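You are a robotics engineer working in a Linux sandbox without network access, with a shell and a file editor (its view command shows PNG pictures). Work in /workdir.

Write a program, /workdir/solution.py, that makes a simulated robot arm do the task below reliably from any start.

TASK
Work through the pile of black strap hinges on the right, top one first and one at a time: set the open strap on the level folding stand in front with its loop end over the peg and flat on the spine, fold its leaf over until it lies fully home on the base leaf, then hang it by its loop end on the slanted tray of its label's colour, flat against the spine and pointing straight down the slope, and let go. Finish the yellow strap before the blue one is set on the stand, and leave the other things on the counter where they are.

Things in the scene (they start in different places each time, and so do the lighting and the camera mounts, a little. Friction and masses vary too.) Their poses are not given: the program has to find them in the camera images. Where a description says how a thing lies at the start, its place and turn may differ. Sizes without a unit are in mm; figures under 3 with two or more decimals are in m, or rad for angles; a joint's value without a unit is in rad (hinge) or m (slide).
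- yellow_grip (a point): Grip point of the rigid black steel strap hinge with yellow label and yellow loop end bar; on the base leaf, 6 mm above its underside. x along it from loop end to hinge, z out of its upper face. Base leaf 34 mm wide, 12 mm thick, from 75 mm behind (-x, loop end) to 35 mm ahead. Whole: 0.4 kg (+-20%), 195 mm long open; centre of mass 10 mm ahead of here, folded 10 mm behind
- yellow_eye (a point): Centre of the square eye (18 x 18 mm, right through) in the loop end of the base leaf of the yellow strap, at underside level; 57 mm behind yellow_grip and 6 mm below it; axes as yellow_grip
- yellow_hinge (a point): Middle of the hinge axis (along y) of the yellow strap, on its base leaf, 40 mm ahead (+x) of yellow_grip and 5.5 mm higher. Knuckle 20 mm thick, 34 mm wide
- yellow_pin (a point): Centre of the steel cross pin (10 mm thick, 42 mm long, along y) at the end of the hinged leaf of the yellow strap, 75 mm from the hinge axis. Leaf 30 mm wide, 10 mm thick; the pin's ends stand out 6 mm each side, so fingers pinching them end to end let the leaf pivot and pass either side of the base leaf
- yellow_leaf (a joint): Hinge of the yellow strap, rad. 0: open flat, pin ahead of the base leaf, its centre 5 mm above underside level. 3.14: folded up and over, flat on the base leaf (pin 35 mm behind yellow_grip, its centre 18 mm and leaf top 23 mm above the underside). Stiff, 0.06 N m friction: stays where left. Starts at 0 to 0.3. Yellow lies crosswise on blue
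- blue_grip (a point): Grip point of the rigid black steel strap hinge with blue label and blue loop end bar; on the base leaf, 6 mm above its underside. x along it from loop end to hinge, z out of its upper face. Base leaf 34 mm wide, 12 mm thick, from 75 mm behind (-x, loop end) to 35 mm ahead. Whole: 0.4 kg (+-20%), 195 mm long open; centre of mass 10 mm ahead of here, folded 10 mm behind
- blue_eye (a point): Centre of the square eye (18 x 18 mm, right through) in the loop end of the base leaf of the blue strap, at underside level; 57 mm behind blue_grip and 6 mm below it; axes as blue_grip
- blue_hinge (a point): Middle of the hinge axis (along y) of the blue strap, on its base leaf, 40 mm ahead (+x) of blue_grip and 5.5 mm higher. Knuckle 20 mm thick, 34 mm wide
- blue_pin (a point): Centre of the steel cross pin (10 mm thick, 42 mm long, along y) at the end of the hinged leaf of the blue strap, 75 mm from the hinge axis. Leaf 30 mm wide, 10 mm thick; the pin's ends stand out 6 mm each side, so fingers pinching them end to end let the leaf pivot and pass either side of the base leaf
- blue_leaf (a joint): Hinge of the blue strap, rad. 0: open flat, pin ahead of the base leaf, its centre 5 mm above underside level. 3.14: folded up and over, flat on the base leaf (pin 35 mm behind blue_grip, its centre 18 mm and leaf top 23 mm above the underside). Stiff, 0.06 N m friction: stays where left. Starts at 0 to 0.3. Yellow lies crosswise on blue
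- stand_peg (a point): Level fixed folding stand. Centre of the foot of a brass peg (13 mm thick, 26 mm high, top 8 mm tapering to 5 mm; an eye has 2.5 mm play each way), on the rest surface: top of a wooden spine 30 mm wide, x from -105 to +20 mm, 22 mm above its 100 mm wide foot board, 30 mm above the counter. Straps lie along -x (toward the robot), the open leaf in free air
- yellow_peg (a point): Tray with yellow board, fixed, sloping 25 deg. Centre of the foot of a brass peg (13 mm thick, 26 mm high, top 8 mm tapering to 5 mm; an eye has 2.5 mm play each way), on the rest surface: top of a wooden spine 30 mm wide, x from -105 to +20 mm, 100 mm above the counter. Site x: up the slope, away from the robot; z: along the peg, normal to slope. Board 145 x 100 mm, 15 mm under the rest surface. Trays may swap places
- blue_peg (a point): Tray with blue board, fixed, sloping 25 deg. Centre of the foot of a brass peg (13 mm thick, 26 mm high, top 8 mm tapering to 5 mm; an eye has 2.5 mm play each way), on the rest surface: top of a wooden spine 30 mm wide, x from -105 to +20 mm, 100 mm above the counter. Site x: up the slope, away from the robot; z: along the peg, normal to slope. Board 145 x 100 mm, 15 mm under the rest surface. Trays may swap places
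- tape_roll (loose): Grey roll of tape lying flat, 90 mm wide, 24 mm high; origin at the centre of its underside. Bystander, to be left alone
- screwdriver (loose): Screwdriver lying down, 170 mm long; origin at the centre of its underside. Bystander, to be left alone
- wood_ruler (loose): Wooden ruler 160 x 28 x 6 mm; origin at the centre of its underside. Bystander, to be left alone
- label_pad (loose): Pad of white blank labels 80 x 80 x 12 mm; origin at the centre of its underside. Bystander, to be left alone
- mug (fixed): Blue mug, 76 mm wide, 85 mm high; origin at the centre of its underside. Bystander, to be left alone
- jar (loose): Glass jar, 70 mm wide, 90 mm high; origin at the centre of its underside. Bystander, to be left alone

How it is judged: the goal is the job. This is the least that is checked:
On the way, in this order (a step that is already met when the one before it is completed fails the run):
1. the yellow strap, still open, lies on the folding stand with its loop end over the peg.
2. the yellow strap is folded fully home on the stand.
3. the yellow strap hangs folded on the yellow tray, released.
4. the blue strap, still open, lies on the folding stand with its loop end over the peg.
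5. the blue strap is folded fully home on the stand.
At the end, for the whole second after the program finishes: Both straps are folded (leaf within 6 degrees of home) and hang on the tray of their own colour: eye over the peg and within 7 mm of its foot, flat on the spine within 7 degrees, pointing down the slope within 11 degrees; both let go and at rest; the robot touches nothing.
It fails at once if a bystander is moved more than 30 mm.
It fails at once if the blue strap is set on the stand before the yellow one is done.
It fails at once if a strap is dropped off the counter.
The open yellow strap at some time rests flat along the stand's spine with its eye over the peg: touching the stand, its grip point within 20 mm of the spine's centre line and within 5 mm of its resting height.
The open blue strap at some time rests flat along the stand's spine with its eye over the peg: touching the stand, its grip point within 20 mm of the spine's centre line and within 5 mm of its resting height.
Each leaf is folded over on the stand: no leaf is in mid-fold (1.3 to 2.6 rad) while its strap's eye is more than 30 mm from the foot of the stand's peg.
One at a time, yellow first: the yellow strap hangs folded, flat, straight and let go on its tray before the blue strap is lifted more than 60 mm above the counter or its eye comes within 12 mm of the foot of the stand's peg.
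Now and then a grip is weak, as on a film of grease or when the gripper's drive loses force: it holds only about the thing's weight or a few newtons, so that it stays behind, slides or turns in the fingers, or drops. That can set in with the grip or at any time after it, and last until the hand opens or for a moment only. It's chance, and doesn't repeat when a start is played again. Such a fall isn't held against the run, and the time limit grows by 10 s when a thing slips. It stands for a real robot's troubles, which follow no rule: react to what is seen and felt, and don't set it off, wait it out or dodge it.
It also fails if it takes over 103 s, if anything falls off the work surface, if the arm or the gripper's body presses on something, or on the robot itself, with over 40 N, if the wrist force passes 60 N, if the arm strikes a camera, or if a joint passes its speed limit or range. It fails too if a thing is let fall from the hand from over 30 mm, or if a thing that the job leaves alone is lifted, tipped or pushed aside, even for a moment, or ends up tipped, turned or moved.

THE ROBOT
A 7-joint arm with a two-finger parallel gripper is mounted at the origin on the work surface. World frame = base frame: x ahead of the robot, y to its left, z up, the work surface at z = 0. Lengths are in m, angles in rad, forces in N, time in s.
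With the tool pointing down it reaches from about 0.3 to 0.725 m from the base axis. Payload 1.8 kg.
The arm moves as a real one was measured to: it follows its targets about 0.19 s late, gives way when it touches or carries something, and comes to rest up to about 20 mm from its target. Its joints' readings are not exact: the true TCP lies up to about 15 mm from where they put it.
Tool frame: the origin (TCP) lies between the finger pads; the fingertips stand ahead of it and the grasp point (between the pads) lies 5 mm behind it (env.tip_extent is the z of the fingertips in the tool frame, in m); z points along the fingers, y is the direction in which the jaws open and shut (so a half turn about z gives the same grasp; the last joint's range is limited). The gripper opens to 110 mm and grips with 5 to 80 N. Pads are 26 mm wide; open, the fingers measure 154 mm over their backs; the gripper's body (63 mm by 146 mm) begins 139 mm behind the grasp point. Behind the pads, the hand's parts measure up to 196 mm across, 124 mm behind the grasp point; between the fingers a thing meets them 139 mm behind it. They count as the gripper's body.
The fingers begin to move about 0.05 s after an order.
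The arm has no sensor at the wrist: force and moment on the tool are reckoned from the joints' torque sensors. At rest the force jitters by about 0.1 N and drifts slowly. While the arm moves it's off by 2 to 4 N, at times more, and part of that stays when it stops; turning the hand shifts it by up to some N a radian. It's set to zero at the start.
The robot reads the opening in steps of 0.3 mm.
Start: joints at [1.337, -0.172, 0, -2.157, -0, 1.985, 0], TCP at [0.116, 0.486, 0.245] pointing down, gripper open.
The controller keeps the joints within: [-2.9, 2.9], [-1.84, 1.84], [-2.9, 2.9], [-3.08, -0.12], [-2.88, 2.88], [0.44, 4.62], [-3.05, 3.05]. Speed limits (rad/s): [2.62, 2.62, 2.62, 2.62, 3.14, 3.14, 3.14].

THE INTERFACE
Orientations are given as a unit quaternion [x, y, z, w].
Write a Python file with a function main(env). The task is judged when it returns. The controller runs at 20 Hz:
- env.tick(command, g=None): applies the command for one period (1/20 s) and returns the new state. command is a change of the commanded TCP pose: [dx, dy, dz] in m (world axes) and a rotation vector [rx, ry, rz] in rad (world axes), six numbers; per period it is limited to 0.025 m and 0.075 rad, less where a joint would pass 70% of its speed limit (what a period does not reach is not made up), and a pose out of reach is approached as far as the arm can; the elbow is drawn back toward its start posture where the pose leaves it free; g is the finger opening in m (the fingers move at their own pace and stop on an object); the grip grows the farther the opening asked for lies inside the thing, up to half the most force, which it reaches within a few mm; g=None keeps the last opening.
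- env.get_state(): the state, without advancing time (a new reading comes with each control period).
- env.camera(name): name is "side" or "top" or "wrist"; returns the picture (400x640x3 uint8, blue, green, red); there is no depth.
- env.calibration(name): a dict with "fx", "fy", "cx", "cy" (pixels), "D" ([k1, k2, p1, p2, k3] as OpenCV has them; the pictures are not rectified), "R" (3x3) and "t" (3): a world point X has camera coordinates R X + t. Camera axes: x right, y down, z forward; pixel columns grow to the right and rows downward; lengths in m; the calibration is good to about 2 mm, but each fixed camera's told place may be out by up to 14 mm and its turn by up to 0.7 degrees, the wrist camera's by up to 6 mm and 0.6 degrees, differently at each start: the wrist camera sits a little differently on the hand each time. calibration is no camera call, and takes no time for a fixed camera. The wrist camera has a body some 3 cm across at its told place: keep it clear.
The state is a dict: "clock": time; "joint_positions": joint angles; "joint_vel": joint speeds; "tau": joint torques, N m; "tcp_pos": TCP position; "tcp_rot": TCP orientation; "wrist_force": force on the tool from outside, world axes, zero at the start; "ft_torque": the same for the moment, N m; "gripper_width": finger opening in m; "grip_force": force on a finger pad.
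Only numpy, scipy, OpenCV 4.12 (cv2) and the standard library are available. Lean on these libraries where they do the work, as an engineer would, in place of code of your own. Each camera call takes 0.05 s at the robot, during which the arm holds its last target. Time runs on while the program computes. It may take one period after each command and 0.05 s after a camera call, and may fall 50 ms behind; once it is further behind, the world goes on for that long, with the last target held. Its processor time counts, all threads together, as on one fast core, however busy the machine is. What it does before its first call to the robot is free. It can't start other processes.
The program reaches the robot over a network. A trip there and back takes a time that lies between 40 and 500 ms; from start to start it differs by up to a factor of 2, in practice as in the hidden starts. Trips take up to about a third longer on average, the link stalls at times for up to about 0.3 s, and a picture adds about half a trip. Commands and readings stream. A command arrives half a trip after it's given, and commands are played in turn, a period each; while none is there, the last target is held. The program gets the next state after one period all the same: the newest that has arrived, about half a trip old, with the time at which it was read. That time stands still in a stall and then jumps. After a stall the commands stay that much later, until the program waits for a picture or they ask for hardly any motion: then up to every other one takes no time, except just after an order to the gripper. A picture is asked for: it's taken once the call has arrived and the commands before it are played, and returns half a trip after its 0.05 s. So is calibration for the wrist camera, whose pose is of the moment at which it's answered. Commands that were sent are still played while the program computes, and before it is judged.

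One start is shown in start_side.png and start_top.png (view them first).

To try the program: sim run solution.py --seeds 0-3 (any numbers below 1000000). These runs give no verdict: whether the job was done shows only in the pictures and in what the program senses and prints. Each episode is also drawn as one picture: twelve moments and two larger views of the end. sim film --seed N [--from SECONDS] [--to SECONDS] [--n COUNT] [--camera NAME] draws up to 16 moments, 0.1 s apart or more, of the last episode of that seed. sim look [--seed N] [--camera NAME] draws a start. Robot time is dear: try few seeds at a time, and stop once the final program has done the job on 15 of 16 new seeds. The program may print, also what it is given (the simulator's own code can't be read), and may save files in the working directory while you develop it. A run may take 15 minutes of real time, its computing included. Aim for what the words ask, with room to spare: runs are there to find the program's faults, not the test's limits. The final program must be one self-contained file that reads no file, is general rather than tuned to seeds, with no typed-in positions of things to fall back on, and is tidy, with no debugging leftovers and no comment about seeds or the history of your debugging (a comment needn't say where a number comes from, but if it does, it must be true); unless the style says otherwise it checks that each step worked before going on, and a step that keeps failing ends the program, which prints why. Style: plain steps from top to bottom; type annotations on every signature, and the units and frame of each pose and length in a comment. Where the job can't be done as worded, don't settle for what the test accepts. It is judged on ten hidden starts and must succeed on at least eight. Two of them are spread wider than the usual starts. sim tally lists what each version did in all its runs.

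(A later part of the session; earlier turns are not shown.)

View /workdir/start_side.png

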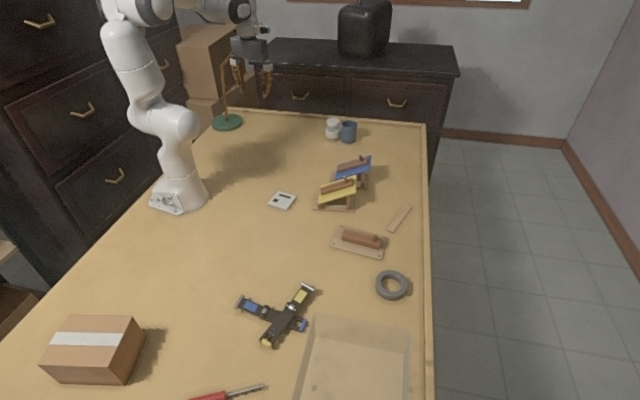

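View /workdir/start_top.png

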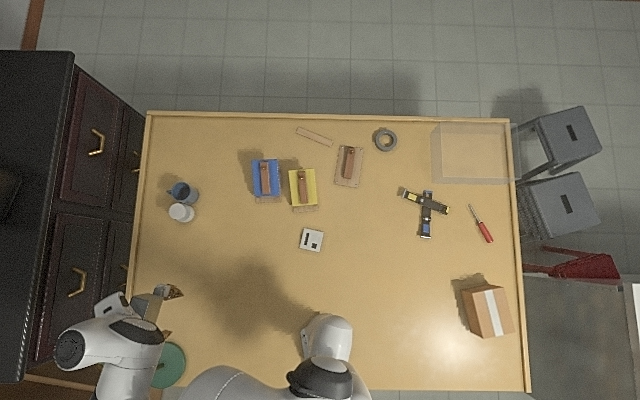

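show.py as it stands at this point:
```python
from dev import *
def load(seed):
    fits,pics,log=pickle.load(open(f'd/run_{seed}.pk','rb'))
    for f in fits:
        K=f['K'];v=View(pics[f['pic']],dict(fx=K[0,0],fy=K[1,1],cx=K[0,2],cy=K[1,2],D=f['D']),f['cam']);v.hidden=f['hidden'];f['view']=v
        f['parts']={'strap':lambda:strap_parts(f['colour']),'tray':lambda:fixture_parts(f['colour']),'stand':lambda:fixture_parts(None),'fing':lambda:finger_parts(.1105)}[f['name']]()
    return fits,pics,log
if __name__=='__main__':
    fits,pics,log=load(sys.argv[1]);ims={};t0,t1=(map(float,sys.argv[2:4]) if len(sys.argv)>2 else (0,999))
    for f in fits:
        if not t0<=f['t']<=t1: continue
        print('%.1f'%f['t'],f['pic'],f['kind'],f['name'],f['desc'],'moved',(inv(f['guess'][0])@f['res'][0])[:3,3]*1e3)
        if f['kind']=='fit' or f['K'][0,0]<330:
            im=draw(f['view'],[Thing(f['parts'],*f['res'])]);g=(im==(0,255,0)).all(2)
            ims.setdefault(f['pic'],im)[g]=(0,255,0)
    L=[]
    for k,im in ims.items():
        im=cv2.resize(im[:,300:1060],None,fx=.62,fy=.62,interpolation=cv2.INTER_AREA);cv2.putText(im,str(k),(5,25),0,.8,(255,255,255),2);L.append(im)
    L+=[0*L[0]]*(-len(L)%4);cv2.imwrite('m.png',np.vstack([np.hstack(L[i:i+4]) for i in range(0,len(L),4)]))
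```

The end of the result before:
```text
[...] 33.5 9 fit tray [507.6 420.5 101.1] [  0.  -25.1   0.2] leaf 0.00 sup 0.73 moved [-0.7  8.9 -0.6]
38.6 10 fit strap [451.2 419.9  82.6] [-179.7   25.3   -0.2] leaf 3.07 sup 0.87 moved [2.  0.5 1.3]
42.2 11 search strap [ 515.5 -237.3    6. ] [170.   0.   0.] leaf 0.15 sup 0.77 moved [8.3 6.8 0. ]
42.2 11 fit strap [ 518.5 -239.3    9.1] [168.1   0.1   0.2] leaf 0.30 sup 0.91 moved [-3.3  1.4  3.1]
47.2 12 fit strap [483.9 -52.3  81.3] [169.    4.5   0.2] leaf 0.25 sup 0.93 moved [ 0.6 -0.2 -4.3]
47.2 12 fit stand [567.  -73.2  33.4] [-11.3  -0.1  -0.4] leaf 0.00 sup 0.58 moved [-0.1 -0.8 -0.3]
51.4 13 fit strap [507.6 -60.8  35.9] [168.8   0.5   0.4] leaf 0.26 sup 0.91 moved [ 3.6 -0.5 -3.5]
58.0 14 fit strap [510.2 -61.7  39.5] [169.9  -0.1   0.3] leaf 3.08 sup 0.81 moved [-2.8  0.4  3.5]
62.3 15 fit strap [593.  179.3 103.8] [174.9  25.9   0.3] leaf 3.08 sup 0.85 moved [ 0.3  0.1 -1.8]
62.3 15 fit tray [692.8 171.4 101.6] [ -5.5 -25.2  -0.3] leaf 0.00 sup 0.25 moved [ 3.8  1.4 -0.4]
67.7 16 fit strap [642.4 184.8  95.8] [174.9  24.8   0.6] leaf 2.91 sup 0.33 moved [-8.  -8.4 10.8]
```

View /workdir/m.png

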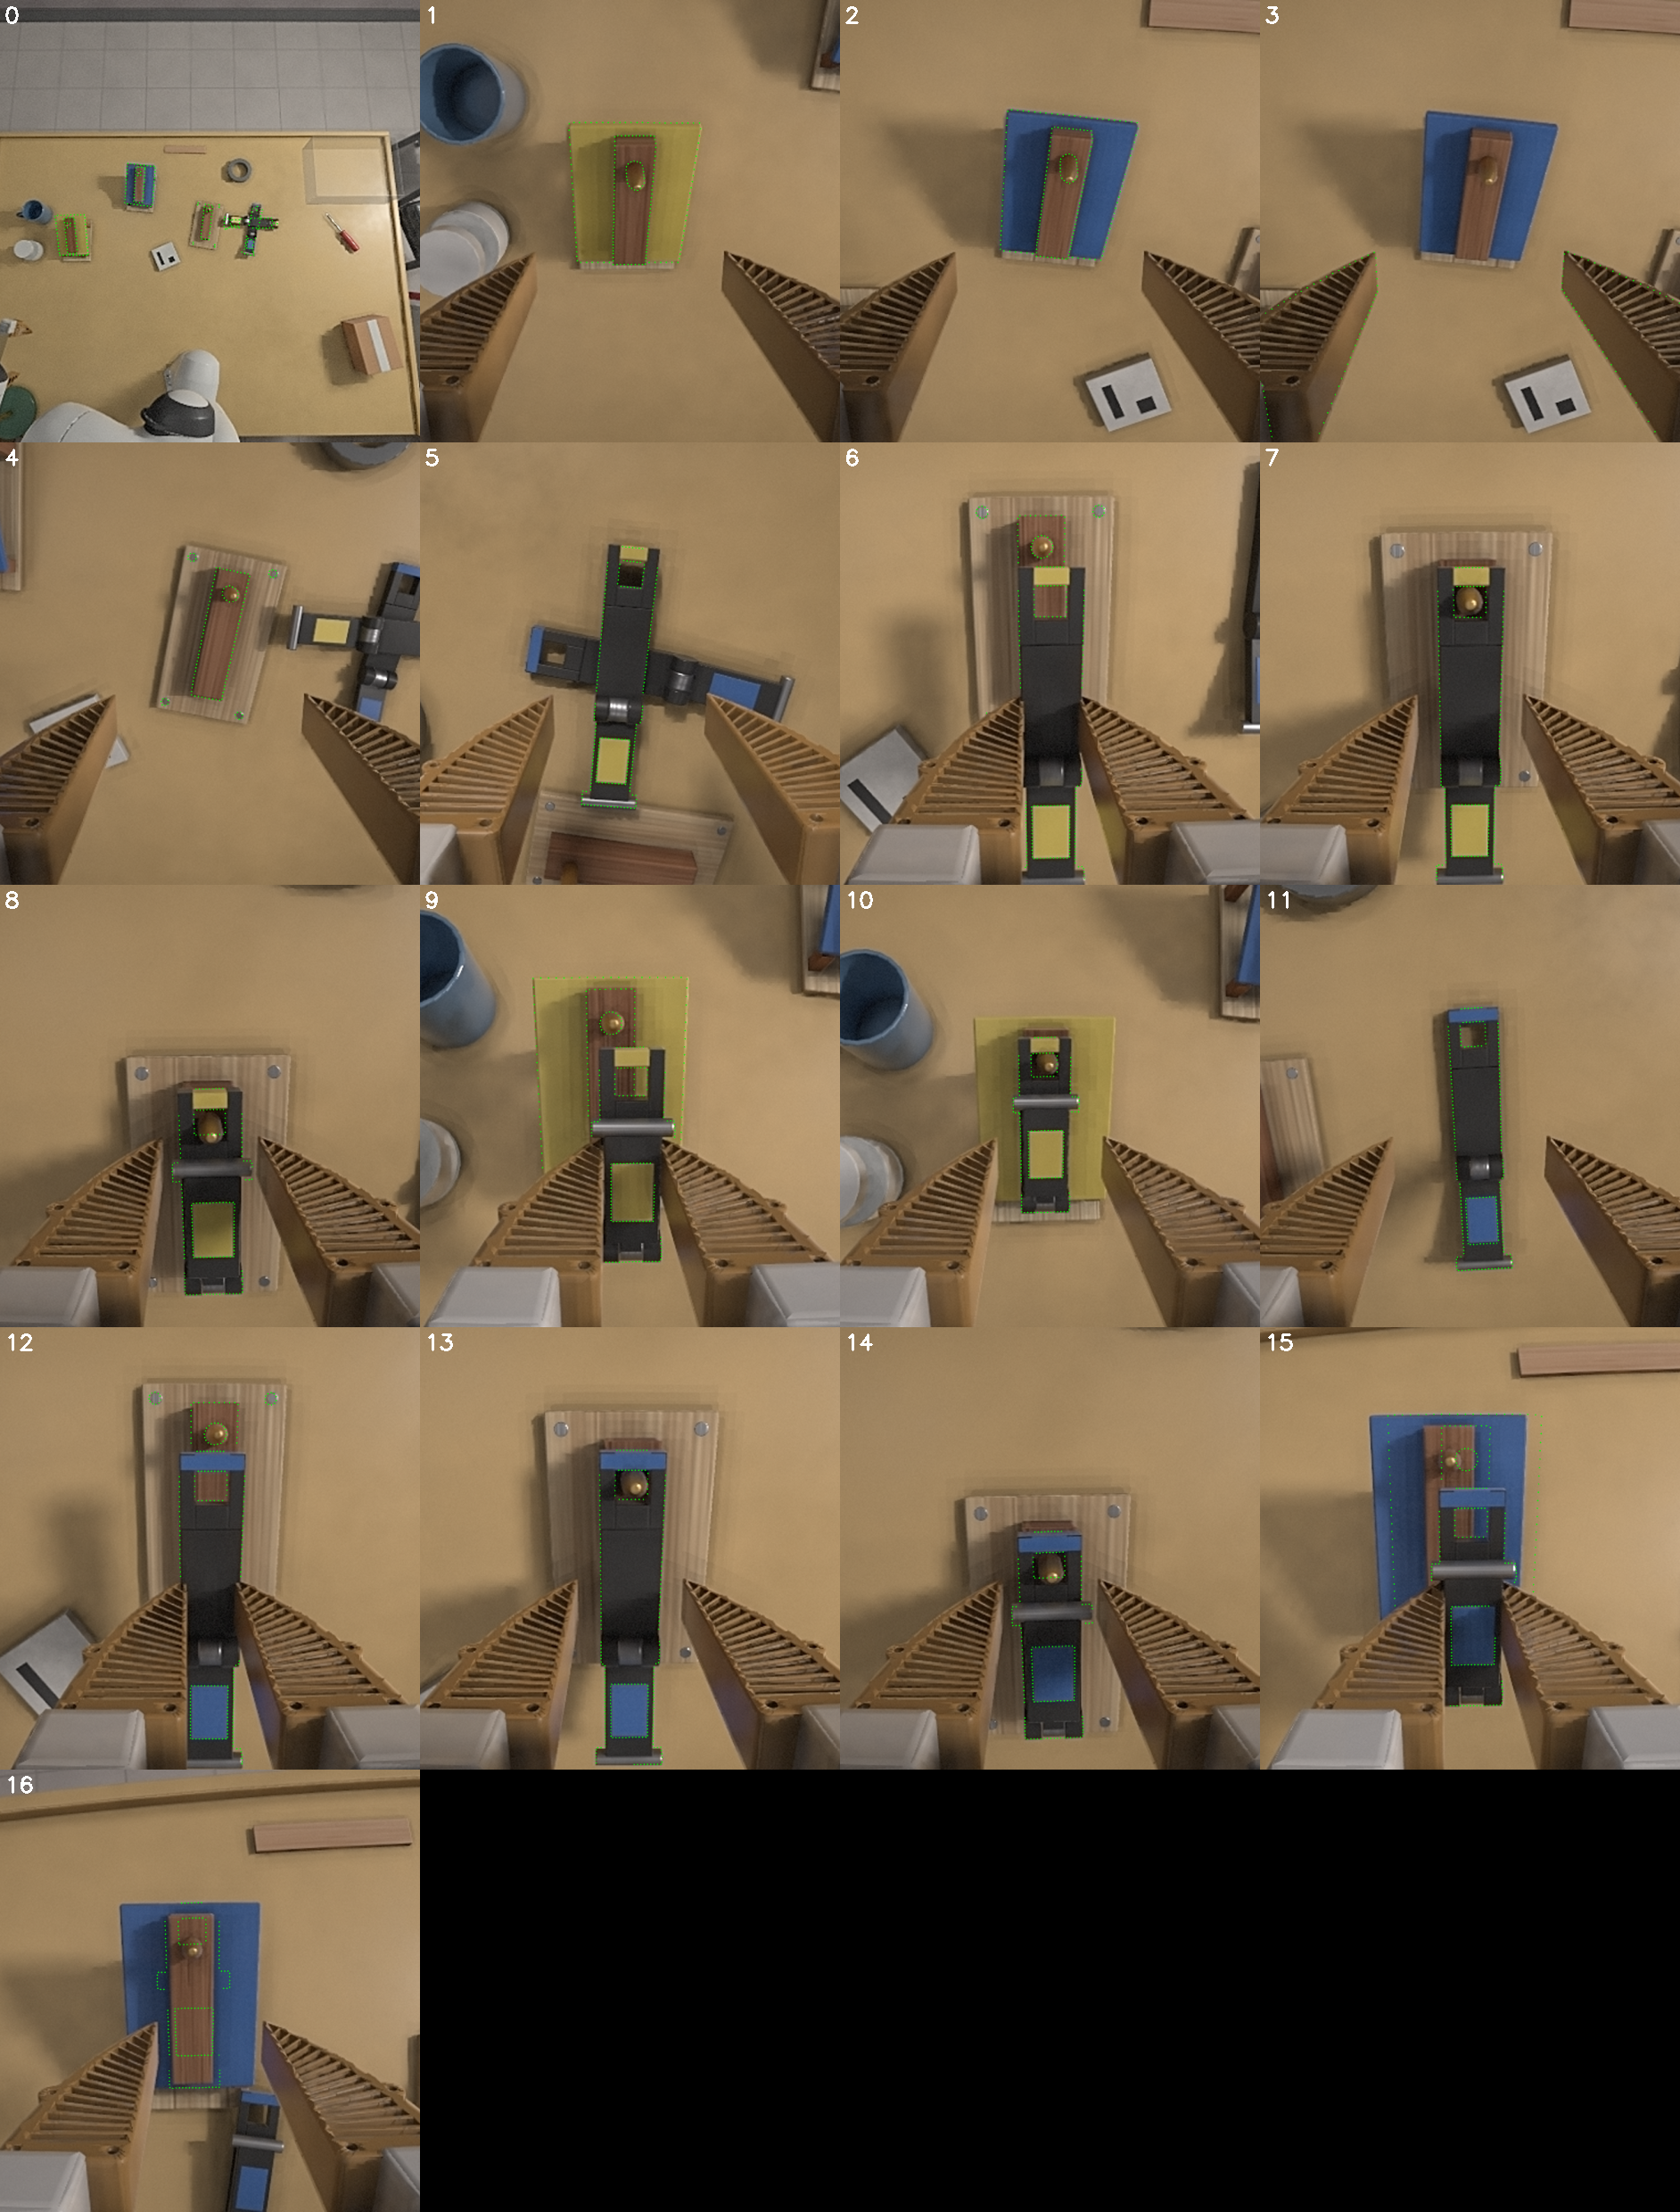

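```bash
cd /workdir; cat > exp.py <<'E'
def main(env):
    import pickle
    robot=Robot(env);stand,trays,straps=find_things(robot.top_view())
    log=[];st=robot.step
    def step(T): st(T);log.append(robot.state)
    robot.step=step
    robot.move(pose((0.35, 0.38, 0.24), yaw=0.6, roll=np.pi));robot.calibrate_mount()
    t=survey(robot,trays['blue'],'t');base=t.pose@pose((-.09,0,.07),roll=np.pi);out=[]
    seq=[(0,30,0),(0,0,0),(0,4,0),(0,8,0),(0,14,0),(0,24,0),(0,20,0),(0,14,0),(0,0,0),(-30,0,0),(0,0,0),(-6,0,0),(-15,0,0),(0,0,-30),(0,0,0),(0,0,-8),(0,0,-16),(0,-30,0),(0,0,0)]
    for d in [pose(np.array(x)*MM) for x in seq]+[pose(yaw=.2),pose(),pose(yaw=-.2),pose(),pose(pitch=.2),pose(),pose(pitch=-.2),pose(),pose(roll=.15),pose(),pose(roll=-.15),pose()]:
        robot.move(base@d);robot.settle(.003);v=robot.wrist_view()
        f=fit(v,search(v,t,(.03,.03),[0],.002),(.01,.01,.01,.03,.03,.03,FIXED));out.append((len(log),robot.state,f.pose,f.support,v.camera))
        print(np.round((inv(base)@robot.tool)[:3,3]*1e3,1),np.round(difference(f.pose,t.pose)*1e3,1),round(f.support,2))
    pickle.dump((log,out),open('d/bl_%.3f.pk'%t.pose[0,3],'wb'))
E
cat solution.py exp.py > trial2.py; sim run trial2.py --seeds 0-1; python3 - <<'E'
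from show import *
f,p,log=load(0)
for l in log[::3]:
    if 11<l['clock']<31: print('%.2f'%l['clock'],l['target'][:3,3]*1e3,(l['tcp_pos']-l['target'][:3,3])*1e3,'w %.1f %.1f F %.1f'%(l['opening']*1e3,l['gripper_width']*1e3,l['grip_force']),l['wrist_force'],l['trim'][:3]*1e3)
E
```

```text
seed 0: ran (47.58 s, 0.08 s of it while the program computed)
  peaks (forces smoothed over 0.04 s; joint_speed as a share of its limit): {'wrist_N': 3.48, 'joint_speed': 0.62}
  printed:
    [-2.3 30.8 -0.7] [ 0.2 11.9  3.2  2.7 -4.2 14. ] 0.84
    [ 0.4 -1.8  1.2] [ 0.3 11.2  2.5 18.9 -1.2 18.1] 0.84
    [ 0.5  5.  -0.2] [ 0.2 11.6  2.7 21.7  5.4 20.5] 0.88
    [-0.1  8.6  0.6] [ 0.1 11.9  2.6 21.4  0.7 21.9] 0.86
    [ 0.1 14.4 -0.7] [ 0.1 12.4  2.4 21.8  5.2 22.6] 0.89
    [ 0.4 23.8  0.6] [-0.6 12.5  2.7  5.1 -5.  14.5] 0.86
    [-0.  19.7 -0.2] [ 0.7 10.4  2.2 20.4  1.6 18.6] 0.88
    [-0.5 12.5 -0.1] [ 0.4 10.9  2.5 22.6  2.7 18.2] 0.88
    [-0.4 -0.9  0.1] [ -0.1  11.4   2.7  14.  -11.2  17.1] 0.86
    [-30.6   0.3  -1. ] [ -0.5  11.7   3.5  23.3 -11.4  20. ] 0.86
    [1.7 1.8 1.1] [-0.  11.3  2.6 21.  -0.8 21.2] 0.88
    [-7.5 -1.7 -0.5] [ -0.6  11.3   3.1  21.3 -15.2  19.5] 0.85
    [-16.1  -0.4   0. ] [ -0.8  11.5   3.2  21.5 -10.2  18.9] 0.86
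    [  0.5  -1.5 -30.8] [ 1.3 11.5  3.9 20.9 -4.3 19.7] 0.89
    [ 2.  -0.5  0.3] [ 1.2 11.5  4.7 19.8  2.9 18.7] 0.87
    [-0.8 -1.  -9. ] [-0.3 11.   2.5 21.1 -1.7 15.7] 0.89
    [  1.7  -0.  -16.3] [ 1.1 10.9  4.1 19.3  3.1 19.2] 0.88
    [  0.  -30.4   0.8] [ 1.6  9.4  3.1 30.1  0.8 21.2] 0.88
    [-0.6 -1.4 -0.2] [-0.1 13.   3.  20.1 -9.5 20.2] 0.87
    [-0.2 -0.7  0.2] [ 0.2 11.5  2.6 17.5 -3.3 14.9] 0.85
    [-0.1 -0.7  0. ] [ 0.2 13.8  2.8  5.5  1.5 40.7] 0.87
    [ 0.3 -0.8 -0.3] [-0.1 11.9  2.8 24.9 -4.6 35.8] 0.84
    [-0.1 -0.4 -0.2] [ 0.  11.   2.6 21.6 -2.2 14.4] 0.85
    [-1.3 -0.6 -1.6] [-1.7 12.3  1.3 24.6 -0.8 21.8] 0.85
    [-0.9 -1.4  0.6] [-0.4 12.2  2.4 14.9 -2.3 18.9] 0.86
    [0.4 0.3 2.3] [ 1.6  7.9  2.7 13.2  9.2 14.1] 0.87
    [-0.9 -0.6 -0.4] [ 0.4 11.4  2.9 17.  -2.3 16.5] 0.86
    [-1.3  1.6 -1. ] [-0.2 11.9  3.   8.5  3.8 15.3] 0.87
    [ 0.3 -0.3  0.1] [-0.3 12.4  3.  19.7 -3.3 20.2] 0.82
    [0.9 1.3 0.6] [  1.2   9.5   3.6  33.4 -10.6  24. ] 0.83
    [-1.5 -3.7 -0.7] [ 0.4 10.4  2.7 22.5 -6.  19.2] 0.86
seed 1: ran (42.39 s, 0.08 s of it while the program computed)
  peaks (forces smoothed over 0.04 s; joint_speed as a share of its limit): {'wrist_N': 2.61, 'joint_speed': 0.63}
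  printed:
    [ 1.  28.1  0.3] [ -1.4   8.6   3.6 -11.1   1.1   2.9] 0.87
    [ 0.6 -0.3  0. ] [-2.   8.5  4.2  6.2 -3.5  6.5] 0.86
    [ 1.4  4.7 -0.4] [-1.9  8.3  4.1  5.3 -0.1  5.6] 0.88
    [-0.1  8.   0.2] [-2.1  9.2  4.1  3.5  1.2  7.4] 0.86
    [ 0.1 13.9 -0.4] [-1.9  8.2  4.4  3.3 -0.7  5.3] 0.88
    [-0.5 24.2  0.4] [-1.9  8.3  4.  -8.2  3.8  1.5] 0.84
    [-0.1 20.8  0.2] [-1.8  8.3  4.2 -8.1  4.8  0.9] 0.87
    [ 0.3 14.4  0.3] [-1.8  8.1  4.3  6.8 -0.2  5.4] 0.88
    [ 0.2 -1.5 -0. ] [-1.9  8.5  4.2  3.7 -2.5  4.7] 0.85
    [-29.1   0.6  -1. ] [ -3.3   9.1   4.5   6.6 -18.5   7.8] 0.87
    [-0.4 -0.6  1.5] [-2.   8.6  4.1  3.   0.6  9.5] 0.86
    [-5.6  0.  -1.1] [ -2.3   8.4   4.9   3.7 -12.7   4.7] 0.84
    [-14.    0.3   0.5] [ -2.3   8.8   5.    4.4 -12.8   5.7] 0.85
    [  1.5   0.7 -31.5] [-0.6  7.   5.2  2.5 -0.8  2.2] 0.88
    [0.7 0.1 0.2] [-1.3  7.4  5.   1.7 -1.3  4.3] 0.84
    [ 0.5 -1.2 -6.4] [-2.   7.9  3.7  3.5  1.8  3.8] 0.88
    [  0.7   0.4 -16.6] [-2.1  7.7  3.8  3.6  0.8  4.2] 0.88
    [ -1.3 -30.7   0.7] [-0.9  8.8  4.1  9.9 -3.3  5.9] 0.86
    [-0.4 -2.1  0.4] [-1.2  8.1  4.2 -0.4 -1.   4.6] 0.86
    [-0.  -0.  -0.6] [-1.8  8.3  4.  -5.2  3.7 -4.7] 0.88
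    [-1.3 -1.1  0.8] [-1.8  8.9  4.4 -2.2 -5.2 14.2] 0.85
    [ 0.6 -0.8 -0. ] [-2.4  7.2  4.8  8.6 -9.7 15. ] 0.85
    [-0.1  0.1 -0.4] [-1.7  7.2  3.8 10.  -5.1 -7.8] 0.86
    [ 0.1  1.2 -0.3] [ -5.8  10.7   1.7   5.7 -11.   10.1] 0.86
    [ 0.4  1.  -1.9] [-2.8  8.8  3.4  5.8 -2.7  7.2] 0.86
    [-0.5 -2.1 -0.5] [-0.7  5.6  4.1  0.   2.3  1.3] 0.86
    [-1.5 -1.3 -2.4] [-1.9  8.6  4.6  2.9 -4.2  5.8] 0.88
    [-0.1  1.9 -1.3] [ -1.8   7.3   3.8 -13.6   2.4  -2.4] 0.87
    [ 0.1 -0.6 -0.6] [-1.5  7.2  5.2  2.6  1.7  2.1] 0.86
    [-0.5 -1.   0.5] [-1.1  7.4  4.3 19.1 -8.3 13.6] 0.85
    [-0.1 -1.1  0.9] [-1.8  7.7  4.2  1.3  2.1  3.7] 0.83
seed 0 drawn, picture: /workdir/pics/film_33_0.png
seed 1 drawn, picture: /workdir/pics/film_33_1.png
2 run
11.34 [ 523.2 -230.1   97.4] [0.6 0.5 1.1] w 54.0 90.1 F 0.0 [ -3.2 -14.2  -1.7] [1.2 0.  0.6]
11.51 [ 524.1 -235.1   77.8] [ 0.6  5.1 23.1] w 54.0 83.3 F 0.0 [ -2.2 -14.3  -1. ] [1.1 0.1 0.9]
11.67 [ 525.  -240.1   58.4] [-0.9 10.2 40.4] w 54.0 55.4 F 0.0 [ -1.8 -14.4  -0.1] [1.  0.1 0.9]
11.81 [ 525.2 -241.3   53.9] [-1.   8.4 34.6] w 54.0 54.1 F 0.0 [ -1.7 -14.3   0.1] [1.  0.1 0.9]
11.97 [ 525.2 -241.3   53.9] [-2.   2.7 11.7] w 54.0 54.1 F 0.0 [ -3.1 -15.4  -1.1] [1.  0.1 0.8]
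12.11 [ 525.2 -241.3   53.9] [-3.6 -0.5 -2.4] w 54.0 54.1 F 0.0 [ -2.  -14.2  -0.1] [1.1 0.1 0.8]
12.27 [ 525.2 -241.3   53.9] [-3.7 -0.5 -5.8] w 54.0 54.1 F 0.0 [ -3.7 -13.9  -0.7] [1.5 0.2 1.4]
12.43 [ 525.2 -241.3   53.9] [-2.7  0.2 -5.8] w 54.0 54.1 F 0.0 [ -3.3 -14.   -0.6] [2.2 0.3 2.6]
12.57 [ 525.2 -241.3   53.9] [-1.9  0.7 -4.9] w 54.0 54.1 F 0.0 [ -2.3 -13.9  -0.7] [2.8 0.2 4. ]
12.72 [ 525.2 -241.3   53.9] [ 0.8  0.5 -0.8] w 54.0 54.1 F 0.0 [ -2.2 -14.   -0.9] [3.  0.1 4.5]
12.88 [ 525.2 -241.3   53.9] [ 2.9 -0.2  3. ] w 54.0 54.1 F 0.0 [ -2.1 -15.1  -0.2] [2.8 0.1 4.4]
13.02 [ 525.2 -241.3   53.9] [ 3.4 -0.8  4.2] w 54.0 54.1 F 0.0 [ -1.6 -15.6  -0.3] [2.1 0.2 3.6]
13.18 [ 525.2 -241.3   53.9] [ 3.4 -0.5  4.2] w 54.0 54.1 F 0.0 [ -2.  -15.1  -0.2] [1.3 0.3 2.7]
13.32 [ 525.2 -241.3   53.9] [ 2.6 -0.   3.4] w 54.0 54.1 F 0.0 [ -3.5 -16.   -0. ] [0.6 0.4 1.7]
13.47 [ 525.2 -241.3   53.9] [0.9 0.4 2.1] w 54.0 54.1 F 0.0 [ -4.3 -14.3  -0.5] [0.2 0.4 1.2]
13.60 [ 525.2 -241.3   53. ] [-0.4  0.7  1.9] w 54.0 54.1 F 0.0 [ -2.8 -14.8   0. ] [0.1 0.4 0.9]
13.78 [ 525.2 -241.3   42.2] [-1.   0.7 11.5] w 54.0 54.1 F 0.0 [ -1.9 -14.9  -0.8] [0.1 0.4 0.9]
13.92 [ 525.3 -241.4   30.4] [-1.1  0.8 22.4] w 54.0 54.1 F 0.0 [ -2.7 -14.7  -0.1] [0.1 0.4 0.9]
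14.05 [ 525.3 -241.4   28.9] [-0.6  1.1 20.3] w 54.0 54.1 F 0.0 [ -2.5 -13.7   0.4] [0.1 0.4 0.9]
14.22 [ 525.3 -241.4   28.9] [-1.1  1.5  7.9] w 54.0 54.1 F 0.0 [ -3.2 -14.6  -0.5] [0.1 0.4 0.9]
14.38 [ 525.3 -241.4   28.9] [-1.5  1.2  0.5] w 54.0 54.1 F 3.4 [ -6.3 -13.1   6.7] [0.1 0.4 0.9]
14.52 [ 525.3 -241.4   28.9] [-1.1  1.   0.9] w 20.0 54.1 F 1.0 [ -2.7 -15.5   1.6] [0.1 0.4 0.9]
14.66 [ 525.3 -241.4   28.9] [-1.2  1.   0.9] w 20.0 54.1 F 1.0 [ -2.7 -15.4   1.1] [0.1 0.4 0.9]
14.82 [ 525.3 -241.4   28.9] [-0.6  0.7  1. ] w 20.0 31.7 F 40.2 [ -2.2 -15.5   0.1] [0.1 0.4 0.9]
14.96 [ 525.3 -241.4   30.1] [-0.6  0.7 -0.2] w 20.0 31.7 F 40.2 [ -2.1 -15.4   0.2] [0.2 0.3 0.8]
15.12 [ 525.3 -241.4   46.6] [ -0.7   0.7 -16.7] w 20.0 31.7 F 40.2 [ -2.4 -15.5   1.1] [0.2 0.2 0.7]
15.28 [ 525.2 -241.4   71.9] [ -0.2   0.6 -41.3] w 20.0 31.7 F 40.0 [ -2.6 -15.5  -5.4] [0.3 0.2 0.7]
15.42 [ 524.  -237.2   88.7] [  2.5  -3.9 -52. ] w 20.0 31.7 F 40.0 [ -3.5 -14.5  -6.5] [0.3 0.2 0.6]
15.57 [ 521.  -226.5   90.1] [  7.7 -15.3 -34.2] w 20.0 31.7 F 40.0 [ -1.2 -15.1  -5.8] [0.2 0.2 0.7]
15.72 [ 516.3 -210.2   90.2] [ 13.4 -31.2  -8.7] w 20.0 31.7 F 40.0 [ -1.6 -14.5  -4. ] [0.2 0.2 0.7]
15.88 [ 510.3 -189.4   90.4] [ 19.7 -45.6   6.1] w 20.0 31.7 F 40.0 [ -1.8 -14.9  -3.2] [0.1 0.2 0.7]
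16.00 [ 503.4 -165.7   90.6] [ 22.5 -55.6   5.8] w 20.0 31.7 F 40.0 [ -1.2 -15.5  -3.4] [0.1 0.3 0.7]
16.15 [ 496.3 -140.8   90.8] [ 23.1 -59.8   1.5] w 20.0 31.7 F 40.0 [  0.3 -15.   -6.1] [0.  0.3 0.6]
16.32 [ 489.3 -116.5   91. ] [ 23.2 -59.6  -0.8] w 20.0 31.7 F 40.0 [  0.3 -14.3  -3.8] [0.  0.3 0.6]
16.40 [483.  -94.6  91.1] [ 25.8 -68.1  -0.7] w 20.0 31.7 F 40.0 [  1.6 -14.5  -5.4] [-0.   0.3  0.6]
16.62 [477.8 -76.8  91.3] [ 20.2 -47.6   0.9] w 20.0 31.7 F 40.0 [  2.2 -11.7  -4.8] [-0.1  0.3  0.6]
16.77 [474.2 -64.3  91.4] [ 16.8 -38.    1.6] w 20.0 31.7 F 40.0 [  4.7 -11.5  -5.4] [-0.1  0.3  0.6]
16.92 [472.4 -58.1  91.4] [ 11.7 -24.6   1.8] w 20.0 31.7 F 40.0 [ 5.6 -9.9 -4.9] [-0.1  0.3  0.6]
17.06 [472.2 -57.4  91.4] [  6.6 -10.8   2. ] w 20.0 31.7 F 40.0 [ 5.9 -8.  -4.8] [-0.2  0.4  0.6]
17.21 [472.2 -57.4  91.4] [ 2.5 -2.1  2.3] w 20.0 31.7 F 40.0 [ 4.9 -7.6 -4.8] [-0.2  0.3  0.5]
17.34 [472.2 -57.4  91.4] [ 0.6 -0.3  2.5] w 20.0 31.7 F 40.0 [ 5.5 -9.2 -5.1] [-0.4  0.4  0.2]
17.82 [476.7 -57.7  90. ] [-4.3  0.4  3. ] w 20.0 31.7 F 40.0 [ 4.3 -8.4 -5.3] [-0.4  0.4 -0.2]
17.97 [493.3 -58.8  85. ] [-21.    1.7   7.5] w 20.0 31.7 F 40.0 [ 5.3 -8.7 -5.3] [-0.4  0.4 -0.4]
18.12 [502.7 -59.5  82.1] [-28.8   2.6  10.2] w 20.0 31.7 F 40.0 [ 5.1 -8.1 -4.9] [-0.4  0.4 -0.4]
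18.28 [502.7 -59.5  82.1] [-18.5   2.6   9.2] w 20.0 31.7 F 40.0 [ 6.3 -8.5 -5. ] [-0.4  0.3 -0.5]
18.38 [502.7 -59.5  82.1] [-9.9  2.3  7.2] w 20.0 31.7 F 40.0 [ 5.5 -7.8 -3.5] [-0.3  0.3 -0.6]
18.58 [502.7 -59.5  82.1] [1.5 1.7 0.8] w 20.0 31.7 F 40.0 [ 6.4 -8.4 -4.5] [-0.2  0.2 -0.7]
18.73 [502.7 -59.5  82.1] [ 2.3  1.5 -1.1] w 20.0 31.7 F 40.0 [ 4.4 -7.7 -5.6] [-0.6 -0.1 -0.7]
18.88 [502.7 -59.5  82.1] [ 2.3  1.5 -0.8] w 20.0 31.7 F 40.0 [ 5.2 -8.4 -5.2] [-1.1 -0.4 -0.5]
19.02 [502.7 -59.5  82.1] [ 2.3  1.3 -0.5] w 20.0 31.7 F 40.0 [ 5.5 -8.9 -5.4] [-1.7 -0.8 -0.3]
19.19 [502.7 -59.5  82.1] [ 1.8  0.7 -0.3] w 20.0 31.7 F 40.0 [ 5.2 -7.8 -5.4] [-2.2 -1.  -0.2]
19.33 [502.7 -59.5  79.5] [1.4 0.3 2.9] w 20.0 31.7 F 40.0 [ 4.8 -8.2 -5.5] [-2.2 -1.  -0.2]
19.47 [502.7 -59.5  72.5] [ 0.9  0.  10.8] w 20.0 31.7 F 40.0 [ 5.5 -8.1 -5.3] [-2.2 -1.  -0.2]
19.63 [502.7 -59.6  63.3] [ 0.3 -0.3 19.7] w 20.0 31.7 F 40.0 [ 6.3 -7.  -4. ] [-2.2 -1.  -0.2]
19.77 [502.7 -59.6  54.8] [-0.9 -0.5 25.4] w 20.0 31.7 F 40.0 [ 5.6 -7.8 -3.9] [-2.2 -1.  -0.2]
19.93 [502.7 -59.6  49.8] [-1.6 -0.6 22.6] w 20.0 31.7 F 40.0 [ 5.2 -7.8 -3.9] [-2.2 -1.  -0.2]
20.09 [502.7 -59.6  49.1] [-2.1 -0.6 13. ] w 20.0 31.7 F 40.0 [ 5.9 -6.9 -4.6] [-2.2 -1.  -0.2]
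20.23 [502.7 -59.6  49.1] [-2.5 -0.6  4.5] w 20.0 31.7 F 40.0 [ 5.1 -9.1 -5.7] [-2.2 -1.  -0.2]
20.38 [502.7 -59.6  49.1] [-2.7 -0.5 -0.6] w 20.0 31.7 F 40.0 [ 5.3 -9.8 -2.9] [-2.2 -1.  -0.2]
20.53 [502.7 -59.6  49.1] [-2.6 -0.4 -1.6] w 62.0 31.7 F 40.0 [ 6.  -8.8  0.4] [-2.2 -1.  -0.2]
20.68 [502.7 -59.6  49.1] [-2.6 -0.4 -1.6] w 62.0 31.7 F 40.0 [ 6.1 -8.8  0.9] [-2.2 -1.  -0.2]
20.82 [502.7 -59.6  49.1] [-2.6 -0.3 -1.7] w 62.0 56.2 F 0.0 [ 6.6 -8.9 -0.5] [-2.2 -1.  -0.2]
21.33 [501.5 -59.4  49.1] [-1.5 -0.9 -1.7] w 62.0 62.0 F 0.0 [ 6.3 -8.5 -0.3] [-2. -1. -0.]
21.48 [484.4 -56.2  49.1] [15.6 -4.2 -1.7] w 62.0 62.0 F 0.0 [ 6.2 -8.4 -0.3] [-1.6 -0.9  0.2]
21.63 [453.5 -50.2  49.2] [ 46.2 -10.   -1.7] w 62.0 62.0 F 0.0 [ 6.7 -8.7 -1.1] [-1.5 -0.9  0.2]
21.76 [420.7 -44.   49.2] [ 74.5 -15.4  -2. ] w 62.0 62.0 F 0.0 [ 7.9 -7.2 -0.2] [-1.5 -0.9  0.2]
21.94 [399.1 -39.9  49.2] [ 73.5 -12.8  -3.7] w 62.0 62.0 F 0.0 [ 6.7 -7.6 -0.9] [-1.5 -0.9  0.3]
22.10 [395.2 -39.1  49.3] [44.3 -5.2 -4. ] w 62.0 62.0 F 0.0 [ 5.2 -8.7 -0.8] [-1.6 -0.9  0.3]
22.15 [395.2 -39.1  49.3] [33.5 -3.  -3.6] w 62.0 62.0 F 0.0 [ 5.5 -7.5 -0.4] [-1.6 -0.9  0.3]
22.39 [395.2 -39.1  49.3] [-0.9  0.8  0.3] w 62.0 62.0 F 0.0 [ 4.6 -7.6 -0.6] [-1.6 -0.8  0.3]
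22.53 [395.2 -39.1  49.3] [-4.6  0.2  2.3] w 62.0 62.0 F 0.0 [ 5.6 -8.2 -0.4] [-1.3 -0.9  0.2]
22.70 [395.2 -39.1  49.3] [-4.2  0.   2.7] w 62.0 62.0 F 0.0 [ 6.1 -8.7 -1.4] [-0.2 -0.9 -0.4]
22.82 [395.2 -39.1  49.3] [-4.1  0.   2.7] w 62.0 62.0 F 0.0 [ 6.1 -8.1 -1.4] [ 0.8 -0.9 -1. ]
22.99 [395.2 -39.1  49.3] [-3.7 -0.4  2.7] w 62.0 62.0 F 0.0 [ 6.1 -9.3 -0.1] [ 1.7 -0.9 -1.7]
23.14 [395.2 -39.1  49.3] [-2.6 -1.1  1.4] w 62.0 62.0 F 0.0 [ 6.1 -9.3 -1. ] [ 2.4 -0.8 -2.2]
23.29 [395.2 -39.1  49.3] [-1.1 -1.2  0.1] w 62.0 62.0 F 0.0 [ 4.8 -7.5 -0.7] [ 2.9 -0.6 -2.4]
23.43 [395.2 -39.1  49.3] [ 0.1 -1.2 -0.8] w 40.5 62.0 F 0.0 [ 5.2 -8.  -0.5] [ 2.9 -0.5 -2.4]
23.59 [395.2 -39.1  49.3] [ 1.1 -1.1 -1.5] w 40.5 62.0 F 0.0 [ 5.9 -9.  -0.5] [ 2.9 -0.5 -2.4]
23.73 [395.2 -39.1  49.3] [ 1.6 -0.9 -1.8] w 40.5 62.0 F 0.0 [ 4.9 -9.5 -0.2] [ 2.9 -0.5 -2.4]
23.89 [395.2 -39.1  49.3] [ 2.  -0.8 -2. ] w 40.5 41.5 F 0.7 [ 5.1 -9.  -0.9] [ 2.9 -0.5 -2.4]
24.04 [395.2 -39.1  49.9] [ 2.  -0.8 -2.7] w 40.5 40.7 F 2.4 [ 5.  -8.9 -0.9] [ 2.9 -0.5 -2.4]
24.06 [395.5 -39.2  53.3] [ 1.7 -0.7 -6.1] w 40.5 40.7 F 2.4 [ 5. -9. -1.] [ 2.9 -0.5 -2.4]
24.32 [396.3 -39.3  59.6] [  0.9  -0.6 -12.4] w 40.5 40.7 F 2.5 [ 5.1 -9.  -0.8] [ 2.9 -0.5 -2.4]
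24.48 [398.3 -39.7  68.3] [ -1.1  -0.2 -21.1] w 40.5 40.7 F 2.5 [ 4.8 -8.9 -1.1] [ 2.9 -0.5 -2.4]
24.65 [402.4 -40.5  79. ] [ -5.2   0.6 -31.2] w 40.5 40.7 F 2.5 [ 4.9 -8.3 -1.9] [ 2.9 -0.5 -2.4]
24.78 [409.2 -41.8  90.7] [-11.8   1.8 -40.7] w 40.5 40.7 F 2.5 [ 4.4 -7.2 -2.4] [ 2.9 -0.5 -2.4]
24.94 [419.3 -43.8 102.2] [-21.    3.6 -46. ] w 40.5 40.7 F 2.5 [ 5.5 -8.2 -2.7] [ 2.9 -0.5 -2.4]
25.10 [432.7 -46.4 112.1] [-32.1   5.8 -46.3] w 40.5 40.7 F 2.5 [ 4.9 -7.9 -3.1] [ 2.9 -0.5 -2.4]
25.23 [448.9 -49.6 119. ] [-44.5   7.8 -43.1] w 40.5 40.7 F 2.5 [ 4.9 -9.  -2.9] [ 2.9 -0.5 -2.4]
25.38 [466.8 -53.1 121.8] [-55.7   9.3 -34.5] w 40.5 40.7 F 2.5 [ 6.2 -8.3 -2. ] [ 2.9 -0.5 -2.4]
25.55 [484.8 -56.7 120.1] [-63.3   9.7 -20.4] w 40.5 40.7 F 2.5 [ 4.3 -8.8 -2.2] [ 2.9 -0.5 -2.4]
25.69 [501.6 -60.  114.2] [-67.7  10.6  -4.6] w 40.5 40.7 F 2.5 [ 4.4 -8.6 -1.7] [ 2.9 -0.5 -2.4]
25.78 [515.8 -62.9 104.8] [-72.8  11.9   9.6] w 40.5 40.7 F 2.5 [ 4.3 -8.1 -1. ] [ 2.9 -0.5 -2.4]
25.99 [526.8 -65.1  93.5] [-60.7  10.1  25.4] w 40.5 40.7 F 2.5 [ 3.  -7.9  1.5] [ 2.9 -0.5 -2.4]
26.15 [534.4 -66.7  81.5] [-48.3   8.   36.8] w 40.5 40.7 F 2.5 [ 3.7 -8.6  0.1] [ 2.9 -0.5 -2.4]
26.28 [539.1 -67.6  70.3] [-37.9   6.3  43.9] w 40.5 40.7 F 2.5 [ 4.7 -7.3 -0.2] [ 2.9 -0.5 -2.4]
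26.44 [541.5 -68.1  60.8] [-23.9   4.   44.2] w 40.5 40.7 F 2.5 [ 5.8 -8.4  1.9] [ 2.9 -0.5 -2.4]
26.59 [542.5 -68.4  53.6] [-12.2   2.   39.6] w 40.5 40.7 F 2.5 [ 5.4 -9.2  1.1] [ 2.9 -0.5 -2.4]
26.73 [542.8 -68.4  49.2] [-4.4  0.8 32.5] w 40.5 40.7 F 2.5 [ 6.6 -9.4  0.7] [ 2.9 -0.5 -2.4]
26.90 [542.8 -68.4  47.7] [ 2.  -0.1 19.7] w 40.5 40.7 F 2.5 [ 6.4 -8.9  0.6] [ 2.9 -0.5 -2.4]
26.92 [542.8 -68.4  47.7] [ 2.4 -0.1 18.5] w 40.5 40.7 F 2.5 [ 6.5 -8.7 -0.1] [ 2.9 -0.5 -2.4]
27.18 [542.8 -68.4  47.7] [ 5.4 -0.5  3.6] w 40.5 40.7 F 2.5 [ 7.1 -7.3  0.4] [ 2.9 -0.5 -2.4]
27.34 [542.8 -68.4  47.7] [ 5.6 -0.5  0.2] w 56.0 40.7 F 2.5 [ 6.4 -7.7  4. ] [ 2.9 -0.5 -2.4]
27.49 [542.8 -68.4  47.7] [ 5.6 -0.5  0.2] w 56.0 40.7 F 2.5 [ 6.3 -7.7  4.3] [ 2.9 -0.5 -2.4]
27.63 [542.8 -68.4  47.7] [ 5.6 -0.5  0.2] w 56.0 40.7 F 2.5 [ 5.9 -7.5  4.2] [ 2.9 -0.5 -2.4]
27.78 [542.8 -68.4  47.7] [ 5.3 -0.4 -0.2] w 56.0 49.7 F 0.0 [ 5.3 -8.4  0.2] [ 2.9 -0.5 -2.4]
27.94 [542.8 -68.4  48.6] [ 2.8 -0.1 -3.9] w 56.0 55.7 F 0.0 [ 4.5 -7.9 -0.4] [ 2.9 -0.5 -2.4]
28.09 [542.5 -68.4  53.8] [  2.4  -0.1 -10.2] w 56.0 56.0 F 0.0 [ 5.2 -8.2 -0.2] [ 2.9 -0.5 -2.4]
28.88 [535.3 -66.9  51.7] [11.6 -1.8  0.3] w 54.0 56.0 F 0.0 [ 5.  -6.7 -0.6] [ 2.9 -0.5 -2.4]
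29.04 [523.2 -64.5  48.3] [23.4 -4.1  3.6] w 54.0 54.3 F 0.0 [ 5.4 -7.5 -0.9] [ 2.9 -0.5 -2.4]
29.20 [520.8 -64.1  47.6] [21.  -4.   1.6] w 54.0 54.1 F 0.0 [ 6.2 -8.3 -0.3] [ 2.9 -0.5 -2.4]
29.34 [520.8 -64.1  47.6] [12.  -2.7 -2.4] w 54.0 54.1 F 0.0 [ 5.2 -7.8  0.2] [ 2.9 -0.5 -2.4]
29.50 [520.8 -64.1  47.6] [ 4.1 -0.6 -4.5] w 54.0 54.1 F 0.0 [ 5.  -8.5 -0.6] [ 2.9 -0.5 -2.4]
29.64 [520.8 -64.1  47.6] [ 2.2  0.2 -3.8] w 20.0 54.1 F 0.0 [ 5.2 -8.  -1.7] [ 2.9 -0.5 -2.4]
29.79 [520.8 -64.1  47.6] [ 2.3  0.2 -2.9] w 20.0 54.1 F 0.0 [ 5.5 -7.1 -1. ] [ 2.9 -0.5 -2.4]
29.93 [520.8 -64.1  47.6] [ 2.4  0.1 -2.8] w 20.0 31.7 F 40.0 [ 5.5 -7.4 -0.1] [ 2.9 -0.5 -2.4]
30.09 [520.8 -64.1  48.8] [ 2.4  0.1 -4.1] w 20.0 31.7 F 40.0 [ 5.7 -7.6 -0.4] [ 2.8 -0.5 -2.2]
30.15 [520.8 -64.1  66.4] [  2.4   0.1 -21.6] w 20.0 31.7 F 40.0 [ 5.6 -7.6 -0.2] [ 2.4 -0.5 -1.8]
30.38 [520.8 -64.1  99.4] [  2.5   0.1 -54.4] w 20.0 31.7 F 40.0 [ 6.4 -7.3 -5.3] [ 2.4 -0.5 -1.7]
30.54 [520.8 -64.  137.1] [  2.8   0.3 -90.5] w 20.0 31.7 F 40.0 [ 5.7 -8.1 -5.2] [ 2.4 -0.5 -1.7]
30.68 [518.3 -52.5 167.2] [   5.5  -10.8 -113.5] w 20.0 31.7 F 40.0 [ 4.6 -7.6 -6.2] [ 2.3 -0.5 -1.7]
30.85 [511.7 -22.  179.9] [ 13.8 -41.2 -99.1] w 20.0 31.7 F 40.0 [ 5.4 -8.7 -6.8] [ 2.3 -0.5 -1.6]
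30.99 [501.5  24.8 180. ] [ 27.  -88.2 -61.2] w 20.0 31.7 F 40.0 [ 6.3 -9.3 -4.8] [ 2.3 -0.5 -1.6]
```

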